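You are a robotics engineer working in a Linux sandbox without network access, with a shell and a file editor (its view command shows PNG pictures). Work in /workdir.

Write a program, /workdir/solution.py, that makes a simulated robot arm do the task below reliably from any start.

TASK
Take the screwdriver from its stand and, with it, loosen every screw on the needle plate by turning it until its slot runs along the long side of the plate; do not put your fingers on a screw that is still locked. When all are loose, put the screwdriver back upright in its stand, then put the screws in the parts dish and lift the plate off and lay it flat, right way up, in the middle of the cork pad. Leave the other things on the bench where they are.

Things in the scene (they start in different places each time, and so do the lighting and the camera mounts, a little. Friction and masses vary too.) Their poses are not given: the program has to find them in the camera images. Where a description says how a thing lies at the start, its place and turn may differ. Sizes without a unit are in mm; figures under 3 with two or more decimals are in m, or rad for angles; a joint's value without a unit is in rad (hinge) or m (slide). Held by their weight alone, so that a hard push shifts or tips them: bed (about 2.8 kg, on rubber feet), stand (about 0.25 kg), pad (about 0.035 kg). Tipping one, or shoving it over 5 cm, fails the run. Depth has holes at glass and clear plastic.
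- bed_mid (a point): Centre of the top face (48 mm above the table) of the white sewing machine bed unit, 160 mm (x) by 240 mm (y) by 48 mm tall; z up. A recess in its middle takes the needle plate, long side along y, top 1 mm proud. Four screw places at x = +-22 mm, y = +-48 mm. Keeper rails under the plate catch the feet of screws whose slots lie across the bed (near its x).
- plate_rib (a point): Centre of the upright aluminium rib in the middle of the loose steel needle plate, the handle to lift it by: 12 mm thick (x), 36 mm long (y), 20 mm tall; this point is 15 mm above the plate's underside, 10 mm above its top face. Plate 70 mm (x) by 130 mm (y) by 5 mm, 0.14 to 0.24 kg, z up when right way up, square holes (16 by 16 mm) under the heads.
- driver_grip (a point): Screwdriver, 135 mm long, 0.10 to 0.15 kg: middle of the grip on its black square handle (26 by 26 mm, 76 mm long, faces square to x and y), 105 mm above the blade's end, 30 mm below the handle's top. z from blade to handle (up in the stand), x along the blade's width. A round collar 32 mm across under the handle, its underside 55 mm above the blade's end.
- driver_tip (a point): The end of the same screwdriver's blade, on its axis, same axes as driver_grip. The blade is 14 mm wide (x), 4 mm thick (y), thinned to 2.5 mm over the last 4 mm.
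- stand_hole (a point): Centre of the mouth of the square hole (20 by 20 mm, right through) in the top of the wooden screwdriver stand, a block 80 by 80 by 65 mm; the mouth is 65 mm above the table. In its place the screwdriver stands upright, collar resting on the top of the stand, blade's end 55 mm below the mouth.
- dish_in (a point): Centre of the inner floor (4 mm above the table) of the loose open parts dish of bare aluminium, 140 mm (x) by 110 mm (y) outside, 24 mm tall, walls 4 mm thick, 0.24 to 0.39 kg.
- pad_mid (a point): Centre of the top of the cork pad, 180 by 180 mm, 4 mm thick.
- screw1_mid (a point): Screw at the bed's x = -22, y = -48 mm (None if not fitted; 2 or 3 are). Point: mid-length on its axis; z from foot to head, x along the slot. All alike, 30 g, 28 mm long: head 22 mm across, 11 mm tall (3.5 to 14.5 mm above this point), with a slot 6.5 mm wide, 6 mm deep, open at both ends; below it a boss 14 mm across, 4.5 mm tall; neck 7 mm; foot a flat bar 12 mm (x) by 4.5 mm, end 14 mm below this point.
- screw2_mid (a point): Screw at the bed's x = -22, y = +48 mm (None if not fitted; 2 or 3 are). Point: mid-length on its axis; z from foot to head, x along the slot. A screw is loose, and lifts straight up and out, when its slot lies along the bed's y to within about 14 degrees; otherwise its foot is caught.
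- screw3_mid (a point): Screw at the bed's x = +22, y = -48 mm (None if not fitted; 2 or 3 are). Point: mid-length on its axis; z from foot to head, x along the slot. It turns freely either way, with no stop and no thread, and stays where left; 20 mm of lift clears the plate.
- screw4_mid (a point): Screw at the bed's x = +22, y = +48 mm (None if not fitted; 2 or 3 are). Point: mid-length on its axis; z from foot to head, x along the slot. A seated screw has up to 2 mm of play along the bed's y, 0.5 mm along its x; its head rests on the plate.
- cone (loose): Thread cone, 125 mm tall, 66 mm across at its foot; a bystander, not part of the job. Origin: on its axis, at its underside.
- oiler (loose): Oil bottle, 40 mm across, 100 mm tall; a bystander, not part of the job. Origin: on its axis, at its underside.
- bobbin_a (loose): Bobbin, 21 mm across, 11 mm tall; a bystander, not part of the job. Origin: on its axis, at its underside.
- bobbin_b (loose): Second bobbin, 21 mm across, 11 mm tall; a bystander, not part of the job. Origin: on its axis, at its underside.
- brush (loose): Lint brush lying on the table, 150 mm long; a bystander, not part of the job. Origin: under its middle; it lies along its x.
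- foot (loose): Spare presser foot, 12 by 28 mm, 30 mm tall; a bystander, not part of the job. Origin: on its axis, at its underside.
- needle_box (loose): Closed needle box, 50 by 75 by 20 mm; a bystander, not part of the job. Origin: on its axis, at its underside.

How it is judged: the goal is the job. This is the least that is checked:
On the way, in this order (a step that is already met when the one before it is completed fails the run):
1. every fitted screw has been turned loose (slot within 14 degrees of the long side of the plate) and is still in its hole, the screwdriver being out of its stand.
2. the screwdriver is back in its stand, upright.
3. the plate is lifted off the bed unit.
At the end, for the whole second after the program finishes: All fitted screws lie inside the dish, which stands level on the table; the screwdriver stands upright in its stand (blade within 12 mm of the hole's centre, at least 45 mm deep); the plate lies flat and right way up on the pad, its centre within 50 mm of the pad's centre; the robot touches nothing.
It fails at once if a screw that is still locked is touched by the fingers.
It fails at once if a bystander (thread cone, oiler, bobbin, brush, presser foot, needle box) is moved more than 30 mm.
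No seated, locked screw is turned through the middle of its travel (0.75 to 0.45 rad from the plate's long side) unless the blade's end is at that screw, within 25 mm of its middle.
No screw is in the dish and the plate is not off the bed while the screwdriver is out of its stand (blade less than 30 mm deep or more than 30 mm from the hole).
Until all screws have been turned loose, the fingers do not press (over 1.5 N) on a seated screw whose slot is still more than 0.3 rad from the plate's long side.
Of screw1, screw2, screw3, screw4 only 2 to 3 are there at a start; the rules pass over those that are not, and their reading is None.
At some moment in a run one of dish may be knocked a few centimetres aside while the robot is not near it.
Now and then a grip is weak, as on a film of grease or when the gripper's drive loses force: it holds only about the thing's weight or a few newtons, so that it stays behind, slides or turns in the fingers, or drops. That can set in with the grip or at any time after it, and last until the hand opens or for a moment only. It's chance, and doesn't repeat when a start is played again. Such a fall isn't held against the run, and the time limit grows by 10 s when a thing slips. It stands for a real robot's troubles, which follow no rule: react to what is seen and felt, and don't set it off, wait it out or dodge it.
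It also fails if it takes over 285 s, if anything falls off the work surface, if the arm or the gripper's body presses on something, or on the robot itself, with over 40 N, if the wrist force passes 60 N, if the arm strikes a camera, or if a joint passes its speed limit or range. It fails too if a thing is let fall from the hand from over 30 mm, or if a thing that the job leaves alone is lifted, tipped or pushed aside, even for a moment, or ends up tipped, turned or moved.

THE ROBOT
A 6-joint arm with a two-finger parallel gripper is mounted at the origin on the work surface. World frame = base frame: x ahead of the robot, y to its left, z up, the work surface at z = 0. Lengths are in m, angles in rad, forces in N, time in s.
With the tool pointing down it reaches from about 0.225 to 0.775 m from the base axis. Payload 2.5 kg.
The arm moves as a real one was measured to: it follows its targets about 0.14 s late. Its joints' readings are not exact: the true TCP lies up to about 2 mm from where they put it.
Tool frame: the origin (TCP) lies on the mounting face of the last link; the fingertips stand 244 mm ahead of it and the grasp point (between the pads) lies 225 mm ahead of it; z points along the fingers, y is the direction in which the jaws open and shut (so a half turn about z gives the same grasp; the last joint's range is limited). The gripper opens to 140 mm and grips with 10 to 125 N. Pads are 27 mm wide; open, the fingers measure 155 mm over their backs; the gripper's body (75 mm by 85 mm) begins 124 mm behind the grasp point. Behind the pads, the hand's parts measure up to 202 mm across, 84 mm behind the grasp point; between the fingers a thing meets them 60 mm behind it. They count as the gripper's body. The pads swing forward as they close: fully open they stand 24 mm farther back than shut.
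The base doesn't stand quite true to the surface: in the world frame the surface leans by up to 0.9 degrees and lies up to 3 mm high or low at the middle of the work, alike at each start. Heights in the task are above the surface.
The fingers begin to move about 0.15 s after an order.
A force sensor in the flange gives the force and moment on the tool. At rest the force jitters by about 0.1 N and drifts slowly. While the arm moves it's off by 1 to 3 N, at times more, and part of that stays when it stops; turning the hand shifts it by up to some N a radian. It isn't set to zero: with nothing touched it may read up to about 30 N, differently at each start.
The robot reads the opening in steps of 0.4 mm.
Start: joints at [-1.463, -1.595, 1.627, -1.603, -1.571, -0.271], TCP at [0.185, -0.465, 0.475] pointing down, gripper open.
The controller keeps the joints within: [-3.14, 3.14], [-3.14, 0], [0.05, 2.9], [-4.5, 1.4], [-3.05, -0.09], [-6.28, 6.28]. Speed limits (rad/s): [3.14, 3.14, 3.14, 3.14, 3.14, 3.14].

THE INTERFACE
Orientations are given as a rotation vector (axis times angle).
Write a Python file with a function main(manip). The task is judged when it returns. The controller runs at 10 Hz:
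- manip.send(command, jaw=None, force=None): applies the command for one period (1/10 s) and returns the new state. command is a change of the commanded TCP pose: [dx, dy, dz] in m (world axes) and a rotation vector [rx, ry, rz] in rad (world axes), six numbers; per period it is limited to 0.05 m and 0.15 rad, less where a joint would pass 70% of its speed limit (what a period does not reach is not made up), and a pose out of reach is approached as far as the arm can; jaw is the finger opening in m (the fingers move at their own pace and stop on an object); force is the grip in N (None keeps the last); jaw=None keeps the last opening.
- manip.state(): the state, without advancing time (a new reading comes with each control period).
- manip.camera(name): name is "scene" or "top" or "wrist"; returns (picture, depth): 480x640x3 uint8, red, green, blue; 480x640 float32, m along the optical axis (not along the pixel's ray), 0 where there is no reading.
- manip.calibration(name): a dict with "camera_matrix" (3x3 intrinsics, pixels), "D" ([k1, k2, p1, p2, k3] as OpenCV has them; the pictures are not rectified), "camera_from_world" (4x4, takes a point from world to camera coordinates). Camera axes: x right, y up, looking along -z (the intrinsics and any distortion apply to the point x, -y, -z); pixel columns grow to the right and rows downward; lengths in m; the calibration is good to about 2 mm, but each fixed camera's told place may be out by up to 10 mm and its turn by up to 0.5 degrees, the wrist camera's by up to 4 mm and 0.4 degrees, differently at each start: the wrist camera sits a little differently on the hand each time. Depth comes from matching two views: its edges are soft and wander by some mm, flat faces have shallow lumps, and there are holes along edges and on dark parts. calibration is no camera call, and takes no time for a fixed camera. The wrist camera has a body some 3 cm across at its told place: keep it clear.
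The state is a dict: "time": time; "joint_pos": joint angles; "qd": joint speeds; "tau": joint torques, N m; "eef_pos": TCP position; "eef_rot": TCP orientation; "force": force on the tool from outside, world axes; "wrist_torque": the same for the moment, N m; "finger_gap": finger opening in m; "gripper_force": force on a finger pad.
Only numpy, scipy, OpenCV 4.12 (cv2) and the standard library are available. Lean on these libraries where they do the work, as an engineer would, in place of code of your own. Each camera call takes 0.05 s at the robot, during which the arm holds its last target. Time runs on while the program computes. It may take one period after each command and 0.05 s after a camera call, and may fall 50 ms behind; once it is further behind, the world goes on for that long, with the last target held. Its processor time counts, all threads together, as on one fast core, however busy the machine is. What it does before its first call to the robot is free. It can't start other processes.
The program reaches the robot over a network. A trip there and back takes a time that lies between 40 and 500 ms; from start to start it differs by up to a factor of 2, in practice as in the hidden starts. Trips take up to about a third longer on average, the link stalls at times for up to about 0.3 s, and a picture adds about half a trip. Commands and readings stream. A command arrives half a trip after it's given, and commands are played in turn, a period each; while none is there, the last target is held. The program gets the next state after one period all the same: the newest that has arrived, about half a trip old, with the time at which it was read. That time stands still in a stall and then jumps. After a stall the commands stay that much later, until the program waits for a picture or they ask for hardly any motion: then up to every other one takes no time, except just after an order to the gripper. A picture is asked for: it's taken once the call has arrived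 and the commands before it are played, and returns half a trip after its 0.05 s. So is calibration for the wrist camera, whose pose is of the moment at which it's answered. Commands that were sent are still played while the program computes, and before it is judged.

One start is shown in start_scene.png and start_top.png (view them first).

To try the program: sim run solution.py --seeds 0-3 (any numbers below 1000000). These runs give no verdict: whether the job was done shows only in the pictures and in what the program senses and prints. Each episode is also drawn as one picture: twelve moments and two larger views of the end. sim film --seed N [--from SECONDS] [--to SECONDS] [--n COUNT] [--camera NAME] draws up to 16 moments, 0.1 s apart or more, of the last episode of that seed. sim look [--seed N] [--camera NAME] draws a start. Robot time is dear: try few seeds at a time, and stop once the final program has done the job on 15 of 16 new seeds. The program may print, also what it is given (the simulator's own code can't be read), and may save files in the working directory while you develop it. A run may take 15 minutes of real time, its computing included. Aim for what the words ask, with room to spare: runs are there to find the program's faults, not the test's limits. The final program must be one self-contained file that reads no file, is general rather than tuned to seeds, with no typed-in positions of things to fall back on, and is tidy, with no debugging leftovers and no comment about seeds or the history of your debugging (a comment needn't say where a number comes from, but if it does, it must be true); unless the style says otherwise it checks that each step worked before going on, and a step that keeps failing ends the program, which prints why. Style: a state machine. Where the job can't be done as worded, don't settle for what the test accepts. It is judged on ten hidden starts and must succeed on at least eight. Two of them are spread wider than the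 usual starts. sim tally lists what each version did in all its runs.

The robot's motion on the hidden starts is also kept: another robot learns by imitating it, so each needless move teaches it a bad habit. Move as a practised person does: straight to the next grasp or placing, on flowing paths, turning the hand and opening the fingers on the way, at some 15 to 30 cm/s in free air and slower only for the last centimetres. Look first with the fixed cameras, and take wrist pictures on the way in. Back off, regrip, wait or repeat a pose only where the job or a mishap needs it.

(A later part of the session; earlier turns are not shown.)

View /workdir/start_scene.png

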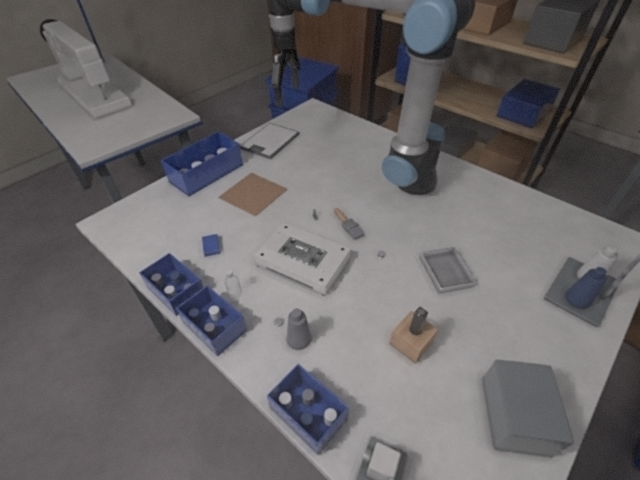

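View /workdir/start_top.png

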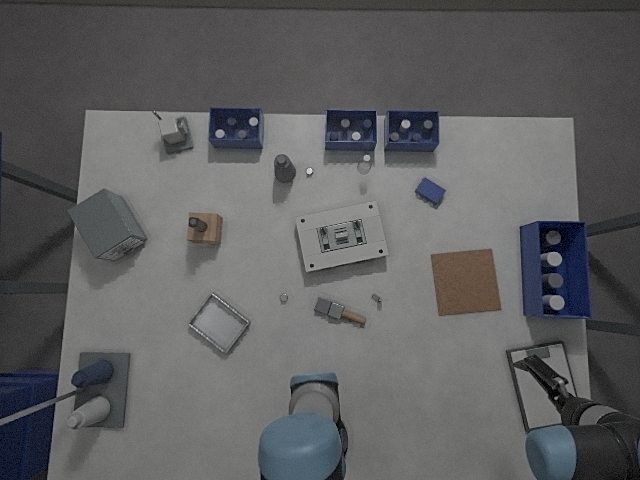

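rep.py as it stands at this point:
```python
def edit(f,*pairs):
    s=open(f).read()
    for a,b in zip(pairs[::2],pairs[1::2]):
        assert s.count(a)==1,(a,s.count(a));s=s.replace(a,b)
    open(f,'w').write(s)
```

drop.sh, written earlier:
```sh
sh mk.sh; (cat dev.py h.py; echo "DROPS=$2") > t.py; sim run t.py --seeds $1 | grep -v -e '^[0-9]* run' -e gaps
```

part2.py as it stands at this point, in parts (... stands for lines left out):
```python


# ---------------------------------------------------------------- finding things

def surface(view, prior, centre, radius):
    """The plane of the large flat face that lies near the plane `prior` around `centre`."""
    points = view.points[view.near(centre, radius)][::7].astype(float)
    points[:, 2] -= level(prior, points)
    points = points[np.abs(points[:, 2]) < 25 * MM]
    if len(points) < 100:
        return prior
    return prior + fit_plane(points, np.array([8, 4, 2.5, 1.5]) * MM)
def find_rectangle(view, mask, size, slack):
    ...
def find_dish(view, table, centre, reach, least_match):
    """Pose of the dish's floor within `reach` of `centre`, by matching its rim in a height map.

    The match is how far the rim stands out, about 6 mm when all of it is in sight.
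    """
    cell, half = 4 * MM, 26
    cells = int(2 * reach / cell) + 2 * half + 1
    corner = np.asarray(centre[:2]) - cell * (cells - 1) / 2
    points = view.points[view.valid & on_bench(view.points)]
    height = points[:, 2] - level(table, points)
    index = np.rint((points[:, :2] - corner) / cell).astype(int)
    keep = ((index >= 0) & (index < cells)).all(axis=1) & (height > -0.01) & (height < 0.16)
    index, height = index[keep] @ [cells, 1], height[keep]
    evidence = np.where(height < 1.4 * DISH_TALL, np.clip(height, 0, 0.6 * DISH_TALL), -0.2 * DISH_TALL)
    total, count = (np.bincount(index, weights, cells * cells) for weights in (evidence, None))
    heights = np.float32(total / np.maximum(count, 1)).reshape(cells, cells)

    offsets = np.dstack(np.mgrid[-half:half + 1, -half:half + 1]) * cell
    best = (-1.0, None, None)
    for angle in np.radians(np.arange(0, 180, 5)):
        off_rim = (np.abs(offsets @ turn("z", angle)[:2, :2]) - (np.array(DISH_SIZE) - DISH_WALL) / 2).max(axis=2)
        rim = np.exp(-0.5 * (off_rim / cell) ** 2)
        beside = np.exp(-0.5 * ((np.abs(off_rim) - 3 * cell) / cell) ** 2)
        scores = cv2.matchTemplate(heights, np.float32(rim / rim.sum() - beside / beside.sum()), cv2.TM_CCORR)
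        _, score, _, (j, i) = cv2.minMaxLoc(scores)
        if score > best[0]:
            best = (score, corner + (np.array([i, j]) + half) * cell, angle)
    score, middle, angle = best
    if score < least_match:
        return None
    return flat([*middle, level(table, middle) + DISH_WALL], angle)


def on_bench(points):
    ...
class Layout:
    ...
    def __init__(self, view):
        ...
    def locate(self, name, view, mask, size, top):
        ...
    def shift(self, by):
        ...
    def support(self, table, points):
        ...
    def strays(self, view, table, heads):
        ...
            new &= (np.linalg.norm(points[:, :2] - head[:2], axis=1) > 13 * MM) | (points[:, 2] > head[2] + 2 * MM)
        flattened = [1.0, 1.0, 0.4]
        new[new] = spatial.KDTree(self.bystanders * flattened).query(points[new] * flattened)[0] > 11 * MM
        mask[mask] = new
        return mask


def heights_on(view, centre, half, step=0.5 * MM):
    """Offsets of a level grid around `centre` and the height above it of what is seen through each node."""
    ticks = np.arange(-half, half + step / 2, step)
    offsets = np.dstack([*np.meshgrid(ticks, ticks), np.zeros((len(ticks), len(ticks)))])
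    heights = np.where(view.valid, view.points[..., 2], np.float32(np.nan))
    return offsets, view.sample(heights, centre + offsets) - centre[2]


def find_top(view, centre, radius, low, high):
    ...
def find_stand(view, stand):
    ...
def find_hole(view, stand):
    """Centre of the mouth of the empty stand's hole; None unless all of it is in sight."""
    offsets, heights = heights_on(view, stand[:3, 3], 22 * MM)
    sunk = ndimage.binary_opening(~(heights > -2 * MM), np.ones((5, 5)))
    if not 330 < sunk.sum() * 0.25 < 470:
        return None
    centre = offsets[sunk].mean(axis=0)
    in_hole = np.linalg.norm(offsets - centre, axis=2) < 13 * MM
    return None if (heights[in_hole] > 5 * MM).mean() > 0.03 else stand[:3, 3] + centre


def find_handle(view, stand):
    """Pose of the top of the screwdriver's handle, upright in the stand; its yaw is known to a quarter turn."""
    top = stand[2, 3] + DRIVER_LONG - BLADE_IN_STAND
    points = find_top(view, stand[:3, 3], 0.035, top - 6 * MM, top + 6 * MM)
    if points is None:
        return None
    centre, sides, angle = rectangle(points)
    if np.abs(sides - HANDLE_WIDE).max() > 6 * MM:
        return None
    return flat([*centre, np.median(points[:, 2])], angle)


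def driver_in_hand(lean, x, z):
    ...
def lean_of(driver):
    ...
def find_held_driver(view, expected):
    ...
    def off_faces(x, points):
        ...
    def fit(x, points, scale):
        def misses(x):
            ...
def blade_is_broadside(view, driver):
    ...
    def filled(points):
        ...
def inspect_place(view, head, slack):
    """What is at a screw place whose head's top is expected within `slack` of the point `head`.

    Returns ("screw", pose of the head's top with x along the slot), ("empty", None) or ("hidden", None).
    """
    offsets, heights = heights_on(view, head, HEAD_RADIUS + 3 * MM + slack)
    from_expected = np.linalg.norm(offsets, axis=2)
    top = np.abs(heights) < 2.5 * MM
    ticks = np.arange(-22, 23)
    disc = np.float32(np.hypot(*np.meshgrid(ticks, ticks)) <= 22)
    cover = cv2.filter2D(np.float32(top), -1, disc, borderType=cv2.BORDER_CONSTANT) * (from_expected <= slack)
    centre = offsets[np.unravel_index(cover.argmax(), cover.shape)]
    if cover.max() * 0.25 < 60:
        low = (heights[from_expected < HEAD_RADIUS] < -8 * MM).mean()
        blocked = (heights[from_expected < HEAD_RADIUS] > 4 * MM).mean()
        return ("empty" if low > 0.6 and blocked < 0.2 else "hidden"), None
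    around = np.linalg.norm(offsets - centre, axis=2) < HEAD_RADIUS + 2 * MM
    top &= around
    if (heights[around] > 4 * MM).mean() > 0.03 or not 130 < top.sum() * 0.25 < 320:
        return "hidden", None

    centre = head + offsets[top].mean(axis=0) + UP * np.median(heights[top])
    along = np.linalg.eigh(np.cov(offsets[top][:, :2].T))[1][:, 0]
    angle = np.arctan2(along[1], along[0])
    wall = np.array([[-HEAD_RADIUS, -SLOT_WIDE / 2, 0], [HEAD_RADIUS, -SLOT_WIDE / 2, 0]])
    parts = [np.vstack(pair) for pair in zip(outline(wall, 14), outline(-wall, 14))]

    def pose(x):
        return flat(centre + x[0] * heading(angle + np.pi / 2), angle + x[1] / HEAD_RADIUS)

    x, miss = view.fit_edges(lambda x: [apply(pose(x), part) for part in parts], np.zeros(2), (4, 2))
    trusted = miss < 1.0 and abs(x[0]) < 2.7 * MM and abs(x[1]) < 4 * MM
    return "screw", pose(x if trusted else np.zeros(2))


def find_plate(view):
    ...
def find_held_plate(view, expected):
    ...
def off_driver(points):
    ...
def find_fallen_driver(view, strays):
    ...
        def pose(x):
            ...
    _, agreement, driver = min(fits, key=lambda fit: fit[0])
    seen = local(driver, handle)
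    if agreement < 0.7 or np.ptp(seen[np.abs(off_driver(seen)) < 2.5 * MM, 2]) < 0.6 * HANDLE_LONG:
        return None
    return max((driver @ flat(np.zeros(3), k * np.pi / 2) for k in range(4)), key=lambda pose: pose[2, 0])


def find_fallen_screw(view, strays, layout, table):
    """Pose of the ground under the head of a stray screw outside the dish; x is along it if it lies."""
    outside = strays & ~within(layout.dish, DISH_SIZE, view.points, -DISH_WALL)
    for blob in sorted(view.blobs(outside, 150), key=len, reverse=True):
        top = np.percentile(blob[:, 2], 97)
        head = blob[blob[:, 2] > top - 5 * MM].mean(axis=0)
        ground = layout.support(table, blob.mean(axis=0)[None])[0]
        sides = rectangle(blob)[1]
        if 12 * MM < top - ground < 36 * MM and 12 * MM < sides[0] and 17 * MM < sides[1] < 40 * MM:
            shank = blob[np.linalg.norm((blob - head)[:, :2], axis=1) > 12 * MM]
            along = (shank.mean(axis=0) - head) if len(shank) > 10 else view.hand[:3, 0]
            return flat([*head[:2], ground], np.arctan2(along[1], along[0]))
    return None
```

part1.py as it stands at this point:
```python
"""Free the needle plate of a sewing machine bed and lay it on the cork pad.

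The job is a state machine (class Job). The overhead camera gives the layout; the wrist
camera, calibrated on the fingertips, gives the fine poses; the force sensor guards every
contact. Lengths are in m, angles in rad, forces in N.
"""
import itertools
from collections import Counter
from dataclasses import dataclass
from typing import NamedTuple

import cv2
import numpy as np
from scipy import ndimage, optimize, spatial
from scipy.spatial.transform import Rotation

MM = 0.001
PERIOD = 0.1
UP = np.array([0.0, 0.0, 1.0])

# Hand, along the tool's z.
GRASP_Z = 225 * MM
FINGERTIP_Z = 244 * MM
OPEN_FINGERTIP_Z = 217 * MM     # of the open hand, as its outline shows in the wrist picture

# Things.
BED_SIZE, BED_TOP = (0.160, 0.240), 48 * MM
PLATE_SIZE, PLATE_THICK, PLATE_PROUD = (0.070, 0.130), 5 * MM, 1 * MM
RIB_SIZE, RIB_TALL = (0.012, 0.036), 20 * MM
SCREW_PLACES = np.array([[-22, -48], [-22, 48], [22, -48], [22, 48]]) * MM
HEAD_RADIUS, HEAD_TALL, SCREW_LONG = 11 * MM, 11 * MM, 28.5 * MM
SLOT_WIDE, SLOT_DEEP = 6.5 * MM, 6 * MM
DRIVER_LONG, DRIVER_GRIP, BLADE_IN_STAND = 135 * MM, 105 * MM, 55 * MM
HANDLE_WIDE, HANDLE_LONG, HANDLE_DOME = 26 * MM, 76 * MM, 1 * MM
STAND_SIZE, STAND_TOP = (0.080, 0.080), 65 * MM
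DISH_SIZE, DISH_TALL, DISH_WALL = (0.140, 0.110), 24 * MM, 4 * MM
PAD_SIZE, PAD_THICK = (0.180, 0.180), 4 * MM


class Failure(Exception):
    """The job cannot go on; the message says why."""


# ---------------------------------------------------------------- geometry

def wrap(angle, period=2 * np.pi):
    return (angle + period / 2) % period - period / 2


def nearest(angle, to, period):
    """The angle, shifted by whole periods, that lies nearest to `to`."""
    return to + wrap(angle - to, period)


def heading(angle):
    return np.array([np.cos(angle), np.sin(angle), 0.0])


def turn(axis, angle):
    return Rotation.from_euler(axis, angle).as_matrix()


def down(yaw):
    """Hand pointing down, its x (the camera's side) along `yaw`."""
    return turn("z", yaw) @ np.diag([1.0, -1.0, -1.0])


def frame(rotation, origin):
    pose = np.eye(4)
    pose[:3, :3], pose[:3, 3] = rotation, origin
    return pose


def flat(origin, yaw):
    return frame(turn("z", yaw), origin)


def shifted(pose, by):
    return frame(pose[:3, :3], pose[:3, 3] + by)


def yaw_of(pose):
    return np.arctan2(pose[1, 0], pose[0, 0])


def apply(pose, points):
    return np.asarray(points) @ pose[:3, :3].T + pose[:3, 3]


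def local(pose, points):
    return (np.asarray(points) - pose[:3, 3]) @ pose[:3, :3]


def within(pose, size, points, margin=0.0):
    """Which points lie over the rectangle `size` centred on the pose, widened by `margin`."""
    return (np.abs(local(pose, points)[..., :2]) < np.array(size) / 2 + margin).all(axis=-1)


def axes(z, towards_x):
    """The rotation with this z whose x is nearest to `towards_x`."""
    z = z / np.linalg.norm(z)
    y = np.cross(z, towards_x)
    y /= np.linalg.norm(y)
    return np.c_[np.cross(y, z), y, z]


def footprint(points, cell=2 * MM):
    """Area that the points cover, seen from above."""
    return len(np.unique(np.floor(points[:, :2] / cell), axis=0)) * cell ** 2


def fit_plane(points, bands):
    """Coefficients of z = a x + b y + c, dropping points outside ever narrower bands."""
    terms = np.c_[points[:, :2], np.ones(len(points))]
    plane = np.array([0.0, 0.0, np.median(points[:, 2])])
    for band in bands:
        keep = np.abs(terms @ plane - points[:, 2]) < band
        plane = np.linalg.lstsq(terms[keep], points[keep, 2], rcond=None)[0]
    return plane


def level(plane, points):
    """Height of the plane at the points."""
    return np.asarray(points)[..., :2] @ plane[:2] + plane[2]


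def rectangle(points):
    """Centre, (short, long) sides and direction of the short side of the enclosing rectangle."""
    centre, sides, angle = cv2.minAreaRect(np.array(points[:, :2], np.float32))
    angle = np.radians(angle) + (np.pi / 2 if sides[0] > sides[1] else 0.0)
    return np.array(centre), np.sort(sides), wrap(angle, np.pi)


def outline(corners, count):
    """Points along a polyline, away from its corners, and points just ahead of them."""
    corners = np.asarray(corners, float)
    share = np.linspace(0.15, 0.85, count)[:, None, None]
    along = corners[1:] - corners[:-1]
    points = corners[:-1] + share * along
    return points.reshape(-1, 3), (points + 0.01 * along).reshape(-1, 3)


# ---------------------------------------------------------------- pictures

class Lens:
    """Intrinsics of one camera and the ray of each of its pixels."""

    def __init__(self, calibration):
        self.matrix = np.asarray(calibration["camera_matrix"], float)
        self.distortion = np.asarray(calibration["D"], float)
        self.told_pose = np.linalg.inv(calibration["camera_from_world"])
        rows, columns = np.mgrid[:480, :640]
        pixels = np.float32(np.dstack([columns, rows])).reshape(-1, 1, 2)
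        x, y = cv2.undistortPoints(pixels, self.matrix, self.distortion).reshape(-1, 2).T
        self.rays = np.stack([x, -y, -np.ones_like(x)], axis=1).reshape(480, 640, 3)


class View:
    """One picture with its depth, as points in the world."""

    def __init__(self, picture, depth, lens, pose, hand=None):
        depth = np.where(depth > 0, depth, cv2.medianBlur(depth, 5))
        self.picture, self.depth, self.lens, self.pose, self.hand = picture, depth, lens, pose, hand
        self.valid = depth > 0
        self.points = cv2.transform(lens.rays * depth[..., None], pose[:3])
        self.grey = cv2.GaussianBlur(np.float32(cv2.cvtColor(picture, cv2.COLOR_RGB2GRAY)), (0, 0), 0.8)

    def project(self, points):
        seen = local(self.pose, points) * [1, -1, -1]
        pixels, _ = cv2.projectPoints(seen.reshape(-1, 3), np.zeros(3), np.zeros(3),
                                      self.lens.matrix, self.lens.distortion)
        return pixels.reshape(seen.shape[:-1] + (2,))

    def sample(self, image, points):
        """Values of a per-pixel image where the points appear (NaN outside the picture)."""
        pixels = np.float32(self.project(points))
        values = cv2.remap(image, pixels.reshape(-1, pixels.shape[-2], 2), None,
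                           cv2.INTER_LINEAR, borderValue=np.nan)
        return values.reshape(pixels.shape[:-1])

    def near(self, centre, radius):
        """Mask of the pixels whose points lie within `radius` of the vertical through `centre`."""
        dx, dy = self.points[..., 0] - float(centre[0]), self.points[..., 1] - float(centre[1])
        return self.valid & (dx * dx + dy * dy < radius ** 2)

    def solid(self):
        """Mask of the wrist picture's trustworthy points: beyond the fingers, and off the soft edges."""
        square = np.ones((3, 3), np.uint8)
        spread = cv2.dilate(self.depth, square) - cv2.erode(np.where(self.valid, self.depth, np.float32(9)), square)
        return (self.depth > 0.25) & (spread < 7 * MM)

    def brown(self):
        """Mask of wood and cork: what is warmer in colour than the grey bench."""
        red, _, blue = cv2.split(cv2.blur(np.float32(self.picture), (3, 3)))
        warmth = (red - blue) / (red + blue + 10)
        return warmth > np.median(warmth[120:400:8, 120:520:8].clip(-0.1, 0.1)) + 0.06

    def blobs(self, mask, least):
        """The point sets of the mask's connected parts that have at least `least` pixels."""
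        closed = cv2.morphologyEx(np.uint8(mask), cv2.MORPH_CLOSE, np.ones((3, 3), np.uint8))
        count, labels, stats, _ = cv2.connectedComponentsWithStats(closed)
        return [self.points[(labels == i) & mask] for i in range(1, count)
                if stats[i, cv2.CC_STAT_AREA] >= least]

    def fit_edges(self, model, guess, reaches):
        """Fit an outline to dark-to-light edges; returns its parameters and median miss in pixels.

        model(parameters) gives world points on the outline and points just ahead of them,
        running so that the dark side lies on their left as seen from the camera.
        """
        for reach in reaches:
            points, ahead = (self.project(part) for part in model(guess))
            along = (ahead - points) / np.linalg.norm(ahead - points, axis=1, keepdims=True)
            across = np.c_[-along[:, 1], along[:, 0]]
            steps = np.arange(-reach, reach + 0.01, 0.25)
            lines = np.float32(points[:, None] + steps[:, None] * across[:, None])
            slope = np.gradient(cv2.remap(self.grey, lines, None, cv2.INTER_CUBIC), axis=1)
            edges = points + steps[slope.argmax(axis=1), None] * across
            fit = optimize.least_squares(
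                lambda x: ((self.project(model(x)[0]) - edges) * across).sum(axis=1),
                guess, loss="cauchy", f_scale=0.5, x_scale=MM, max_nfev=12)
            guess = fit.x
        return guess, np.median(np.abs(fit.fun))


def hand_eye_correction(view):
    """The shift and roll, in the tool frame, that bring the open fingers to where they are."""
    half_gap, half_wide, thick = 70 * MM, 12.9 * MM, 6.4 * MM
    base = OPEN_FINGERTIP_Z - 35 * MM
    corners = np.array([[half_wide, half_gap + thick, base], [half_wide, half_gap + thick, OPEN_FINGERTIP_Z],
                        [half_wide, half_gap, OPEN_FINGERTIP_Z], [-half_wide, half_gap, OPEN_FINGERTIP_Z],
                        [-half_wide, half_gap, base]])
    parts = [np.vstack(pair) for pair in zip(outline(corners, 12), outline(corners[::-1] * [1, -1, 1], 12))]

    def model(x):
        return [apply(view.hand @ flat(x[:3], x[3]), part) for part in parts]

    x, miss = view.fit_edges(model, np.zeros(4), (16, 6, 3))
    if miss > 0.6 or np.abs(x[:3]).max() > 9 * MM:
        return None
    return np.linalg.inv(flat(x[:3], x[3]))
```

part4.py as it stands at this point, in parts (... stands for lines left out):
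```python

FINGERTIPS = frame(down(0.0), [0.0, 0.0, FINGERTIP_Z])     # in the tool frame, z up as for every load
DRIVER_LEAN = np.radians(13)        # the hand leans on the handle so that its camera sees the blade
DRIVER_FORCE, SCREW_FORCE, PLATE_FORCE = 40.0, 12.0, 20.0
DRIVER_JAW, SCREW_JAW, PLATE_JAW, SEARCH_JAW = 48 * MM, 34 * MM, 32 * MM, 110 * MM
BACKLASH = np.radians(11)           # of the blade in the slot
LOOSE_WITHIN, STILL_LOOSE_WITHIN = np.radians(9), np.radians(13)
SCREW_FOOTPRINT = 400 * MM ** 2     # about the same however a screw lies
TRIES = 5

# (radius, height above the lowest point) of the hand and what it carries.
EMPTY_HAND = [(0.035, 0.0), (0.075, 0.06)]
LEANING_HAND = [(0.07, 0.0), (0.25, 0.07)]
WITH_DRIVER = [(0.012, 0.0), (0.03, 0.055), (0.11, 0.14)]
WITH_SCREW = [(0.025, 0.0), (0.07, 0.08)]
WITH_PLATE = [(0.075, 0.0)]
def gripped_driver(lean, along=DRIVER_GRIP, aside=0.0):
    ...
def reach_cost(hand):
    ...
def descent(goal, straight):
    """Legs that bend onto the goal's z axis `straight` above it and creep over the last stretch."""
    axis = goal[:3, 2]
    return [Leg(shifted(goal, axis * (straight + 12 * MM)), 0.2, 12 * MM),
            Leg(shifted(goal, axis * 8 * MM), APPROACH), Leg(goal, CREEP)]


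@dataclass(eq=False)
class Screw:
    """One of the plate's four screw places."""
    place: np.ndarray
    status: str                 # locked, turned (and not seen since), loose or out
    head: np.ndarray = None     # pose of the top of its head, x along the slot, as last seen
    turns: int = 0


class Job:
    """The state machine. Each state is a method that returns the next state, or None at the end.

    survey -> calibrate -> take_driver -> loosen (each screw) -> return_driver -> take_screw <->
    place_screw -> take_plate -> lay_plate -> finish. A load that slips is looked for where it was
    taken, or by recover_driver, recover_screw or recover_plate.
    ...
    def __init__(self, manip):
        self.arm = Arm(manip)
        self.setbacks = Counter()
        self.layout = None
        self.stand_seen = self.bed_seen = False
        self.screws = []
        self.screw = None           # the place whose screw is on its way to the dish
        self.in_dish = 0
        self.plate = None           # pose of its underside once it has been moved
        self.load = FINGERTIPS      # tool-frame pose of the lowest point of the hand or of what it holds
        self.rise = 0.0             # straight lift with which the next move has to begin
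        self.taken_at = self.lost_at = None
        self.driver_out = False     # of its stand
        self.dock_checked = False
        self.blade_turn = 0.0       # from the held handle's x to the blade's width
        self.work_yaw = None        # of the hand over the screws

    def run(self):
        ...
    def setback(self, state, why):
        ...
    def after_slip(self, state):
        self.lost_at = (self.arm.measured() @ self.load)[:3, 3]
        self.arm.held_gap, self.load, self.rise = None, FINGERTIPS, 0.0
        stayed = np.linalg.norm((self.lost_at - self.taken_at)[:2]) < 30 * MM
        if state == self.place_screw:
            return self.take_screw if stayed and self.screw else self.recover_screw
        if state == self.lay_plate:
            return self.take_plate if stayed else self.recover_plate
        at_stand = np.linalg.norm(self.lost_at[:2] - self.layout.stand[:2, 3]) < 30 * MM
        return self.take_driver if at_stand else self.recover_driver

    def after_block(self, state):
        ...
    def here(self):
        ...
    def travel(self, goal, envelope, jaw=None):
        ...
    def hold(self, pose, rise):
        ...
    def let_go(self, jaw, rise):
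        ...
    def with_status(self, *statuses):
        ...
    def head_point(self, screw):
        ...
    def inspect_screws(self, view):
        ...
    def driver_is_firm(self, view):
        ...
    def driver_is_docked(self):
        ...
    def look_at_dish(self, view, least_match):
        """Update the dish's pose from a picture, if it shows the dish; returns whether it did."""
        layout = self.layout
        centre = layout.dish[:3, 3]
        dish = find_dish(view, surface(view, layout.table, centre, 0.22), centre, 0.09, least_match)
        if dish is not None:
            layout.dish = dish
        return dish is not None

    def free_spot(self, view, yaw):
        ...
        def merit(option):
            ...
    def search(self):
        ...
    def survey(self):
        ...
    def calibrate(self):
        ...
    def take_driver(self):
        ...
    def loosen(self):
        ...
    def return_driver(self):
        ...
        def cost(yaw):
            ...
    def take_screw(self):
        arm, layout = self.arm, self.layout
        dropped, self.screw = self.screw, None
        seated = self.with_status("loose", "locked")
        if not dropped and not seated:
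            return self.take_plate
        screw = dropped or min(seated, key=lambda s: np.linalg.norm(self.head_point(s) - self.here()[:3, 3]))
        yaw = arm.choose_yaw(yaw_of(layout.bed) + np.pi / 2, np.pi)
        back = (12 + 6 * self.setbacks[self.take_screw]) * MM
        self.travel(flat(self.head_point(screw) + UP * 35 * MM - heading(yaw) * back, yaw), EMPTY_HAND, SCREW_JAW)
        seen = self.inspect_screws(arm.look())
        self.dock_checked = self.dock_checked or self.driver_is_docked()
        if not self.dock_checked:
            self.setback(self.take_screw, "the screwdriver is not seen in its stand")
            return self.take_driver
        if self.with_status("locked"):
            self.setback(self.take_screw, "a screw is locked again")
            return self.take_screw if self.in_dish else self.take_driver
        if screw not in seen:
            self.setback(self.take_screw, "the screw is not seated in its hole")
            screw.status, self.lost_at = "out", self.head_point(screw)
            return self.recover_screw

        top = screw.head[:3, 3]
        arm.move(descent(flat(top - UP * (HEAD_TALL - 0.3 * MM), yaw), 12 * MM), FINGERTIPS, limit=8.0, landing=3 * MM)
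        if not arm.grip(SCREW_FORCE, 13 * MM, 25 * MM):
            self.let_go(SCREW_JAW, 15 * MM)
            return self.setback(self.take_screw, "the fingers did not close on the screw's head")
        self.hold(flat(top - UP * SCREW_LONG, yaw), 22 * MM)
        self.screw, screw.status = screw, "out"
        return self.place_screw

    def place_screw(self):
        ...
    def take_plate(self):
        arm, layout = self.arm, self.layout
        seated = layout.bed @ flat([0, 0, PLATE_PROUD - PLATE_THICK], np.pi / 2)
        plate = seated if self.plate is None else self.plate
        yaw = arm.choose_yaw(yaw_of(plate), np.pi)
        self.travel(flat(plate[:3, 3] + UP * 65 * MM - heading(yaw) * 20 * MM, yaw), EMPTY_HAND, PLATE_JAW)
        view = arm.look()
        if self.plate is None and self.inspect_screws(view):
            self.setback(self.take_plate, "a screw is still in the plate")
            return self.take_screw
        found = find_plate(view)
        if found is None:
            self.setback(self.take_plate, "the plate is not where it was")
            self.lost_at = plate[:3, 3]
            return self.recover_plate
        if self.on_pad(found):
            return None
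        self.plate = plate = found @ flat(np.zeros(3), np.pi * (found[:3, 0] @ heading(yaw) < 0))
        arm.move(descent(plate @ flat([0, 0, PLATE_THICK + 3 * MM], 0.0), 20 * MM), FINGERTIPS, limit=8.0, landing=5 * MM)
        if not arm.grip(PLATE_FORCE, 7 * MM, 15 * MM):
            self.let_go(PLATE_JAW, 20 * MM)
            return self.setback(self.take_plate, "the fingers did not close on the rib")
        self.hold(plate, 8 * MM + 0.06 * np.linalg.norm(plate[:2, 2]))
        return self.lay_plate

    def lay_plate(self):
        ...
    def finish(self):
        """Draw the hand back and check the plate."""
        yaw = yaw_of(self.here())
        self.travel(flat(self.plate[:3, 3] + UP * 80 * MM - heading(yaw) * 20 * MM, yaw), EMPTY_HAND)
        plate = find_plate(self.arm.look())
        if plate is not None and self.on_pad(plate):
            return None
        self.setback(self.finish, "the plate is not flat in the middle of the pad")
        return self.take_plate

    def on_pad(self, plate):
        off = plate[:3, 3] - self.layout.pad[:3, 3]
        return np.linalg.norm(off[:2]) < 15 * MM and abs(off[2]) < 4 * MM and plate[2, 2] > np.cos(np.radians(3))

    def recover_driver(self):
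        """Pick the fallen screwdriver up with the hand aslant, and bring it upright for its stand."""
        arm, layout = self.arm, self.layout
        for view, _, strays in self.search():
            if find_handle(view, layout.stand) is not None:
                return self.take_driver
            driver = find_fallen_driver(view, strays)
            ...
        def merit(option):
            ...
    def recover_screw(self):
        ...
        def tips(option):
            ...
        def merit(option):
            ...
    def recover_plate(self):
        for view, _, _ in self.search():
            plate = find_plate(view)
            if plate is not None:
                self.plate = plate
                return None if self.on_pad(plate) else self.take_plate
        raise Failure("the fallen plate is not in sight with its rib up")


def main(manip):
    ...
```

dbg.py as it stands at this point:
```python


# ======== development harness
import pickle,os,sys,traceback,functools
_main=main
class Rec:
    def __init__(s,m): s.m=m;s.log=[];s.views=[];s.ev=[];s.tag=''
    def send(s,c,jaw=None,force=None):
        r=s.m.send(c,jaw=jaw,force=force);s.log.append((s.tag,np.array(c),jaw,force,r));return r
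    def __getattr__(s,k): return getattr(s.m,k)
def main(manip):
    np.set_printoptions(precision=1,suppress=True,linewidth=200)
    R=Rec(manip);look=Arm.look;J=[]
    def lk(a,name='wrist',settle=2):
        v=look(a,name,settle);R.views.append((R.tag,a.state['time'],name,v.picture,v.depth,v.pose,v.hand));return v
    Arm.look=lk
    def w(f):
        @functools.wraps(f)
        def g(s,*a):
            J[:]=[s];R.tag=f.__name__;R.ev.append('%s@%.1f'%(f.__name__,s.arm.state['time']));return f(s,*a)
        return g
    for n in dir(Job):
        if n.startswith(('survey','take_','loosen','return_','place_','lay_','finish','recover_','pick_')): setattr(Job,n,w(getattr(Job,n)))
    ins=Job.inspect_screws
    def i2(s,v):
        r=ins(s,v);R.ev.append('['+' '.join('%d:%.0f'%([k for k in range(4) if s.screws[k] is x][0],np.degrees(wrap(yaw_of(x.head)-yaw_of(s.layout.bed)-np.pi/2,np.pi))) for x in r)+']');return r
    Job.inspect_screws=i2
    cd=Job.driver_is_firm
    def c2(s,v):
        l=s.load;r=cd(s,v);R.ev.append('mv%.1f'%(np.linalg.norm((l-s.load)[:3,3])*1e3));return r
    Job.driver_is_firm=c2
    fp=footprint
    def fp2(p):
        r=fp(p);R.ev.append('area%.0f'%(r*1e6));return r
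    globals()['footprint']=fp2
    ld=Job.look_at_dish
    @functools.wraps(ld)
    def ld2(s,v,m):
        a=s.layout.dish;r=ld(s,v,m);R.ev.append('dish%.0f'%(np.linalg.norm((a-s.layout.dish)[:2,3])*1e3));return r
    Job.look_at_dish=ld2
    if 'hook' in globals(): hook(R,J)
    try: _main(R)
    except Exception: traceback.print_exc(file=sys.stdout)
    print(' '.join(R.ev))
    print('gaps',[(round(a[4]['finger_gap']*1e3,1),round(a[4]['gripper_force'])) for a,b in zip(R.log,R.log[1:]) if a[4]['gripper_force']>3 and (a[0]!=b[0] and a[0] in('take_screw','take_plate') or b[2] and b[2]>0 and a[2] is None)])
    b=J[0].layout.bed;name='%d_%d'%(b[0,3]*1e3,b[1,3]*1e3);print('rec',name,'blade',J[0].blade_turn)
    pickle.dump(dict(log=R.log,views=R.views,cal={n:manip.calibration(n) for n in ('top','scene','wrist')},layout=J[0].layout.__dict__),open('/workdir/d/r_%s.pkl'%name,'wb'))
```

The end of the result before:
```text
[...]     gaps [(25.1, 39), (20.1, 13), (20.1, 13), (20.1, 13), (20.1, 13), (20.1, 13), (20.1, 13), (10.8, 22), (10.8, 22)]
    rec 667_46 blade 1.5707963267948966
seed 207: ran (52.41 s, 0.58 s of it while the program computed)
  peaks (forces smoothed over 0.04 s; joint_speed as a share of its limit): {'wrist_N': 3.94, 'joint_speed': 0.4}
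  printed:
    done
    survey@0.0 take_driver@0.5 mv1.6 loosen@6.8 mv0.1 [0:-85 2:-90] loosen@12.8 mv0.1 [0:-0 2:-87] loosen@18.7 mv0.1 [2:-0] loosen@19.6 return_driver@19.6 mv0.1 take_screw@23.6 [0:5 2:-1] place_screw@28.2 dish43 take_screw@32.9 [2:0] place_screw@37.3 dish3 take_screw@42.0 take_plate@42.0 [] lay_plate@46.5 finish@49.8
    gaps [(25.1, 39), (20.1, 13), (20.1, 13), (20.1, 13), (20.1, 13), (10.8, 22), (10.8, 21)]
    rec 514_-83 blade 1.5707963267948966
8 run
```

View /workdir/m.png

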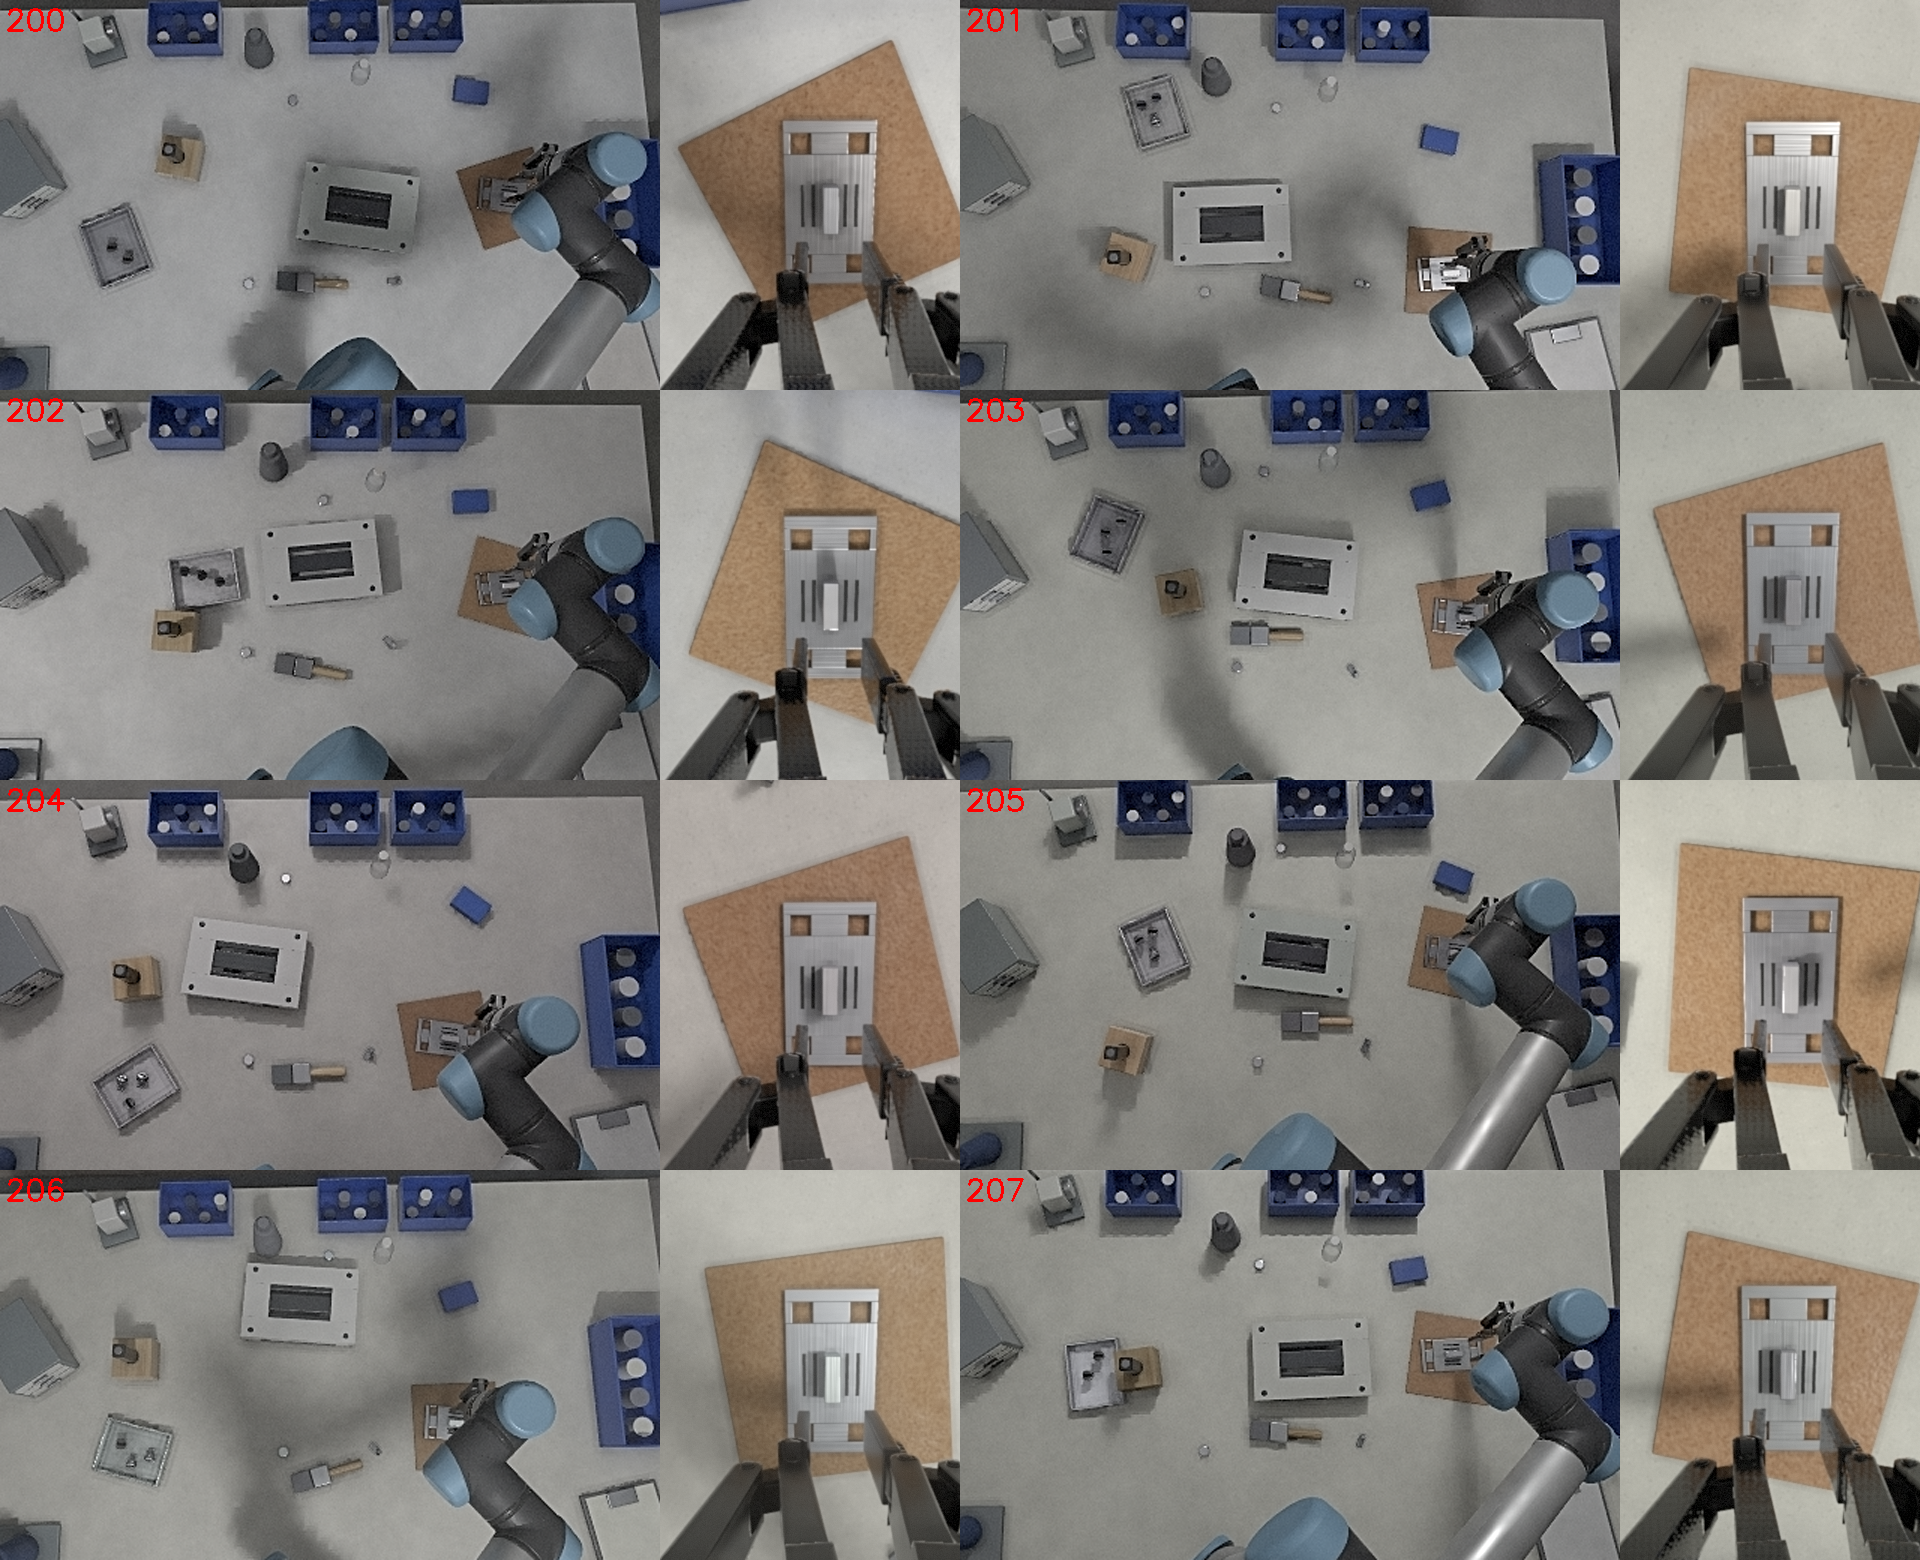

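```bash
cd /workdir; python3 - <<'E'
from rep import edit
s=open('part2.py').read()
a=s.index('    offsets, heights = heights_on(view, stand[:3, 3], 22');b=s.index('def find_handle')
s=s[:a]+'''    offsets, heights = heights_on(view, stand[:3, 3], 45 * MM)
    labels, count = ndimage.label(ndimage.binary_opening(~(heights > -2 * MM), np.ones((5, 5))))
    rim_labels = set(np.r_[labels[0], labels[-1], labels[:, 0], labels[:, -1]])
    for label in set(range(1, count + 1)) - rim_labels:
        sunk = offsets[labels == label]
        in_hole = np.linalg.norm(offsets - sunk.mean(axis=0), axis=2) < 13 * MM
        if 0.8 < len(sunk) * GRID ** 2 / HOLE_WIDE ** 2 < 1.2 and (heights[in_hole] > 5 * MM).mean() < 0.03:
            return stand[:3, 3] + sunk.mean(axis=0)
    return None


'''+s[b:]
open('part2.py','w').write(s)
edit('part2.py','half, step=0.5 * MM):','half):','np.arange(-half, half + step / 2, step)','np.arange(-half, half + GRID / 2, GRID)',
'''    ticks = np.arange(-22, 23)
    disc = np.float32(np.hypot(*np.meshgrid(ticks, ticks)) <= 22)''','''    ticks = np.arange(-HEAD_RADIUS, HEAD_RADIUS + GRID / 2, GRID)
    disc = np.float32(np.hypot(*np.meshgrid(ticks, ticks)) <= HEAD_RADIUS)''',
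'cover.max() * 0.25 < 60:','cover.max() * GRID ** 2 < 0.25 * HEAD_TOP_AREA:','not 130 < top.sum() * 0.25 < 320','not 0.55 < top.sum() * GRID ** 2 / HEAD_TOP_AREA < 1.35',
'finding things\n','finding things\n\nGRID = 0.5 * MM     # of the height maps made from wrist pictures\n',
'cells = int(2 * reach / cell) + 2 * half + 1','cells = 2 * (int(reach / cell) + half) + 1',
'def find_fallen_screw','''def count_in_dish(view, table, dish):
    """How many screws' worth of the dish's floor is covered in the overhead picture."""
    height = view.points[..., 2] - level(table, view.points) - DISH_WALL
    covered = view.valid & within(dish, DISH_SIZE, view.points, -8 * MM) & (height > 8 * MM)
    return ((view.depth[covered] / view.lens.matrix[0, 0]) ** 2).sum() / SCREW_FOOTPRINT


def find_fallen_screw''')
edit('part1.py','STAND_SIZE, STAND_TOP = (0.080, 0.080), 65 * MM','STAND_SIZE, STAND_TOP, HOLE_WIDE = (0.080, 0.080), 65 * MM, 20 * MM',
'SLOT_WIDE, SLOT_DEEP = 6.5 * MM, 6 * MM\n','SLOT_WIDE, SLOT_DEEP = 6.5 * MM, 6 * MM\nHEAD_TOP_AREA = 240 * MM ** 2       # without the slot\nSCREW_FOOTPRINT = 380 * MM ** 2     # about the same however a screw lies\n')
edit('part4.py','SCREW_FOOTPRINT = 400 * MM ** 2     # about the same however a screw lies\n','','centre, 0.09, least','centre, 0.1, least',
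'''        if plate is not None and self.on_pad(plate):
            return None
        self.setback(self.finish, "the plate is not flat in the middle of the pad")
        return self.take_plate
''','''        if plate is not None and self.on_pad(plate):
            return self.check_dish
        self.setback(self.finish, "the plate is not flat in the middle of the pad")
        return self.take_plate

    def check_dish(self):
        """Count the screws in the dish from above; if one seems to be missing, go and look."""
        view, layout = self.arm.look("top", settle=0), self.layout
        table = surface(view, layout.table, layout.dish[:3, 3], 0.2)
        dish = find_dish(view, table, layout.dish[:3, 3], 0.12, 4 * MM)
        if self.recounted or dish is None or count_in_dish(view, table, dish) > self.in_dish - 0.7:
            return None
        self.setback(self.check_dish, "a screw seems to be missing from the dish")
        self.recounted, self.in_dish, self.lost_at = True, self.in_dish - 1, dish[:3, 3]
        return self.recover_screw
''','''        if self.on_pad(found):
            return None''','''        if self.on_pad(found):
            return self.check_dish''','return None if self.on_pad(plate)','return self.check_dish if self.on_pad(plate)',
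'        self.in_dish = 0\n','        self.in_dish = 0\n        self.recounted = False      # the dish has been looked into from close by\n',
'''            return self.take_plate
        screw = dropped''','''            return None if self.recounted else self.take_plate
        screw = dropped''','if self.recounted or dish is None','if dish is None','lay_plate -> finish.','lay_plate -> finish -> check_dish.',
'''A load that slips is looked for where it was
    taken, or by''','''A load that slips is looked for
    where it was taken, or by''')
edit('dbg.py',"    if 'hook' in","""    ci=count_in_dish
    def ci2(*a):
        r=ci(*a);R.ev.append('count%.2f/%d'%(r,J[0].in_dish));return r
    globals()['count_in_dish']=ci2
    fh=find_hole
    def fh2(v,s):
        r=fh(v,s);R.ev.append('hole%s'%(None if r is None else (r-s[:3,3])[:2]*1e3));return r
    globals()['find_hole']=fh2
    if 'hook' in""","'pick_'","'check_'")
E
sh drop.sh 13 "[('place_screw',20),('place_screw',19),('place_screw',7),('lay_plate',7),('lay_plate',12)]";  sh drop.sh 15-18 "[('return_driver',7),('place_screw',8),('lay_plate',8)]"
```

```text
seed 13: ran (87.66 s, 1.83 s of it while the program computed)
  peaks (forces smoothed over 0.04 s; joint_speed as a share of its limit): {'wrist_N': 6.26, 'joint_speed': 0.47}
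  printed:
    induced drop at 38.3
    39.4 s, place_screw: the load slipped out of the fingers
    induced drop at 45.9
    46.7 s, place_screw: the load slipped out of the fingers
    induced drop at 51.1
    51.9 s, place_screw: the load slipped out of the fingers
    induced drop at 71.7
    72.5 s, lay_plate: the load slipped out of the fingers
    induced drop at 77.2
    78.0 s, lay_plate: the load slipped out of the fingers
    done
    survey@0.0 take_driver@0.6 mv0.5 loosen@8.2 mv0.5 [0:-73 3:90] loosen@14.7 mv0.1 [0:-3 1:86 3:-86] loosen@21.0 mv0.2 [0:-2 1:1 3:-86] loosen@27.2 mv0.1 [0:-2 3:-2] loosen@28.2 return_driver@28.2 mv0.0 hole[ 2.  -0.1] take_screw@31.9 [0:-3 1:1 3:-2] place_screw@36.4 dish4 recover_screw@39.4 dish4 [] area328 take_screw@40.7 [0:-3 1:0] place_screw@44.4 recover_screw@46.7 dish0 [] place_screw@50.8 recover_screw@51.9 dish30 [] place_screw@55.8 dish0 take_screw@58.9 [0:-2] place_screw@62.9 dish4 take_screw@67.4 take_plate@67.4 [] lay_plate@71.1 recover_plate@72.5 dish0 take_plate@73.6 lay_plate@76.4 recover_plate@78.0 dish0 take_plate@79.2 lay_plate@82.0 finish@84.7 check_dish@85.9 count3.34/3
    rec 463_32 blade 1.5707963267948966
seed 13 drawn, picture: /workdir/pics/film_90_13.png
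seed 15: ran (85.14 s, 2.11 s of it while the program computed)
  peaks (forces smoothed over 0.04 s; joint_speed as a share of its limit): {'wrist_N': 7.05, 'joint_speed': 0.66}
  printed:
    induced drop at 26.6
    27.4 s, return_driver: the load slipped out of the fingers
    induced drop at 44.8
    45.5 s, place_screw: the load slipped out of the fingers
    induced drop at 74.7
    75.3 s, lay_plate: the load slipped out of the fingers
    done
    survey@0.0 take_driver@0.6 mv0.2 loosen@7.6 mv0.1 [0:-72 2:-66] loosen@14.0 mv0.0 [0:-73 2:-3 3:-64] loosen@19.5 mv0.1 [0:-3 2:-3 3:-65] loosen@25.0 mv0.3 [0:-4 2:-3 3:-4] loosen@26.0 return_driver@26.0 recover_driver@27.4 dish72 return_driver@35.9 mv0.8 hole[-4.1 -3.3] take_screw@39.1 [0:-3 2:-3 3:-3] place_screw@44.0 recover_screw@45.5 dish4 [] place_screw@49.5 dish4 take_screw@53.1 [0:-4 2:-3] place_screw@57.1 dish0 take_screw@61.6 [2:-3] place_screw@65.5 dish0 take_screw@69.9 take_plate@69.9 [] lay_plate@74.0 recover_plate@75.3 dish0 take_plate@76.4 lay_plate@79.2 finish@82.2 check_dish@83.4 count4.01/3
    rec 497_-27 blade 1.5707963267948966
seed 16: ran (70.01 s, 1.82 s of it while the program computed)
  peaks (forces smoothed over 0.04 s; joint_speed as a share of its limit): {'wrist_N': 6.27, 'joint_speed': 0.43}
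  printed:
    induced drop at 21.2
    21.9 s, return_driver: the load slipped out of the fingers
    induced drop at 39.2
    40.2 s, place_screw: the load slipped out of the fingers
    induced drop at 59.9
    60.6 s, lay_plate: the load slipped out of the fingers
    done
    survey@0.0 take_driver@0.5 mv1.6 loosen@7.5 mv0.5 [0:-79 3:85] loosen@13.7 mv0.3 [0:-1 3:85] loosen@19.6 mv0.2 [0:-2 3:3] loosen@20.6 return_driver@20.6 recover_driver@21.9 dish6 return_driver@30.2 mv4.3 holeNone take_screw@33.5 [0:-2 3:1] place_screw@38.5 recover_screw@40.2 dish41 [] place_screw@44.2 dish43 take_screw@47.6 [0:0] place_screw@51.2 dish0 take_screw@55.6 take_plate@55.6 [] lay_plate@59.2 recover_plate@60.6 dish0 take_plate@61.6 lay_plate@64.3 finish@67.1 check_dish@68.3 count2.25/2
    rec 483_-105 blade 1.5707963267948966
seed 17: ran (87.08 s, 2.0 s of it while the program computed)
  peaks (forces smoothed over 0.04 s; joint_speed as a share of its limit): {'wrist_N': 6.23, 'joint_speed': 0.5}
  printed:
    induced drop at 27.6
    28.4 s, return_driver: the load slipped out of the fingers
    induced drop at 45.3
    46.1 s, place_screw: the load slipped out of the fingers
    induced drop at 76.7
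    77.4 s, lay_plate: the load slipped out of the fingers
    done
    survey@0.0 take_driver@0.5 mv1.2 loosen@7.7 mv0.2 [0:-83 2:71] loosen@13.8 mv0.4 [0:-84 2:2 3:-89] loosen@20.0 mv0.4 [0:-1 2:0 3:86] loosen@26.0 mv0.0 [0:-1 2:2 3:2] loosen@27.0 return_driver@27.0 recover_driver@28.4 dish0 return_driver@36.6 mv0.5 hole[-3.8 -1.8] take_screw@39.6 [0:-1 2:1 3:2] place_screw@44.6 recover_screw@46.1 dish0 [] place_screw@50.0 dish54 take_screw@54.3 [0:-2 2:1] place_screw@58.3 dish4 take_screw@63.0 [2:1] place_screw@67.2 dish0 take_screw@72.0 take_plate@72.0 [] lay_plate@76.0 recover_plate@77.4 dish0 take_plate@78.5 lay_plate@81.1 finish@84.2 check_dish@85.4 count4.35/3
    rec 548_-19 blade 1.5707963267948966
seed 18: ran (77.31 s, 1.58 s of it while the program computed)
  peaks (forces smoothed over 0.04 s; joint_speed as a share of its limit): {'wrist_N': 8.84, 'joint_speed': 0.48}
  printed:
    induced drop at 21.5
    22.3 s, return_driver: the load slipped out of the fingers
    23.1 s, take_driver: the screwdriver is not upright in its stand
    induced drop at 41.1
    41.9 s, place_screw: the load slipped out of the fingers
    61.3 s, lay_plate: the load slipped out of the fingers
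    induced drop at 63.7
    64.5 s, lay_plate: the load slipped out of the fingers
    68.8 s, lay_plate: the load slipped out of the fingers
    done
    survey@0.0 take_driver@0.6 mv3.0 loosen@7.3 mv0.2 [2:-82] loosen@13.3 mv0.3 [2:-4 3:62] loosen@19.8 mv0.3 [2:-4 3:2] loosen@20.9 return_driver@20.9 take_driver@22.3 recover_driver@23.1 dish0 return_driver@31.0 mv5.3 holeNone take_screw@34.5 [2:-3 3:1] place_screw@40.4 recover_screw@41.9 dish60 [] place_screw@45.7 dish4 take_screw@48.6 [2:-5] place_screw@52.6 dish0 take_screw@57.0 take_plate@57.0 [] lay_plate@60.8 take_plate@61.3 lay_plate@63.5 recover_plate@64.5 dish0 take_plate@65.6 lay_plate@68.3 take_plate@68.8 lay_plate@71.0 finish@74.3 check_dish@75.5 count2.81/2
    rec 437_13 blade 1.5707963267948966
seed 15 drawn, picture: /workdir/pics/film_94_15.png
seed 16 drawn, picture: /workdir/pics/film_94_16.png
seed 17 drawn, picture: /workdir/pics/film_94_17.png
seed 18 drawn, picture: /workdir/pics/film_94_18.png
```

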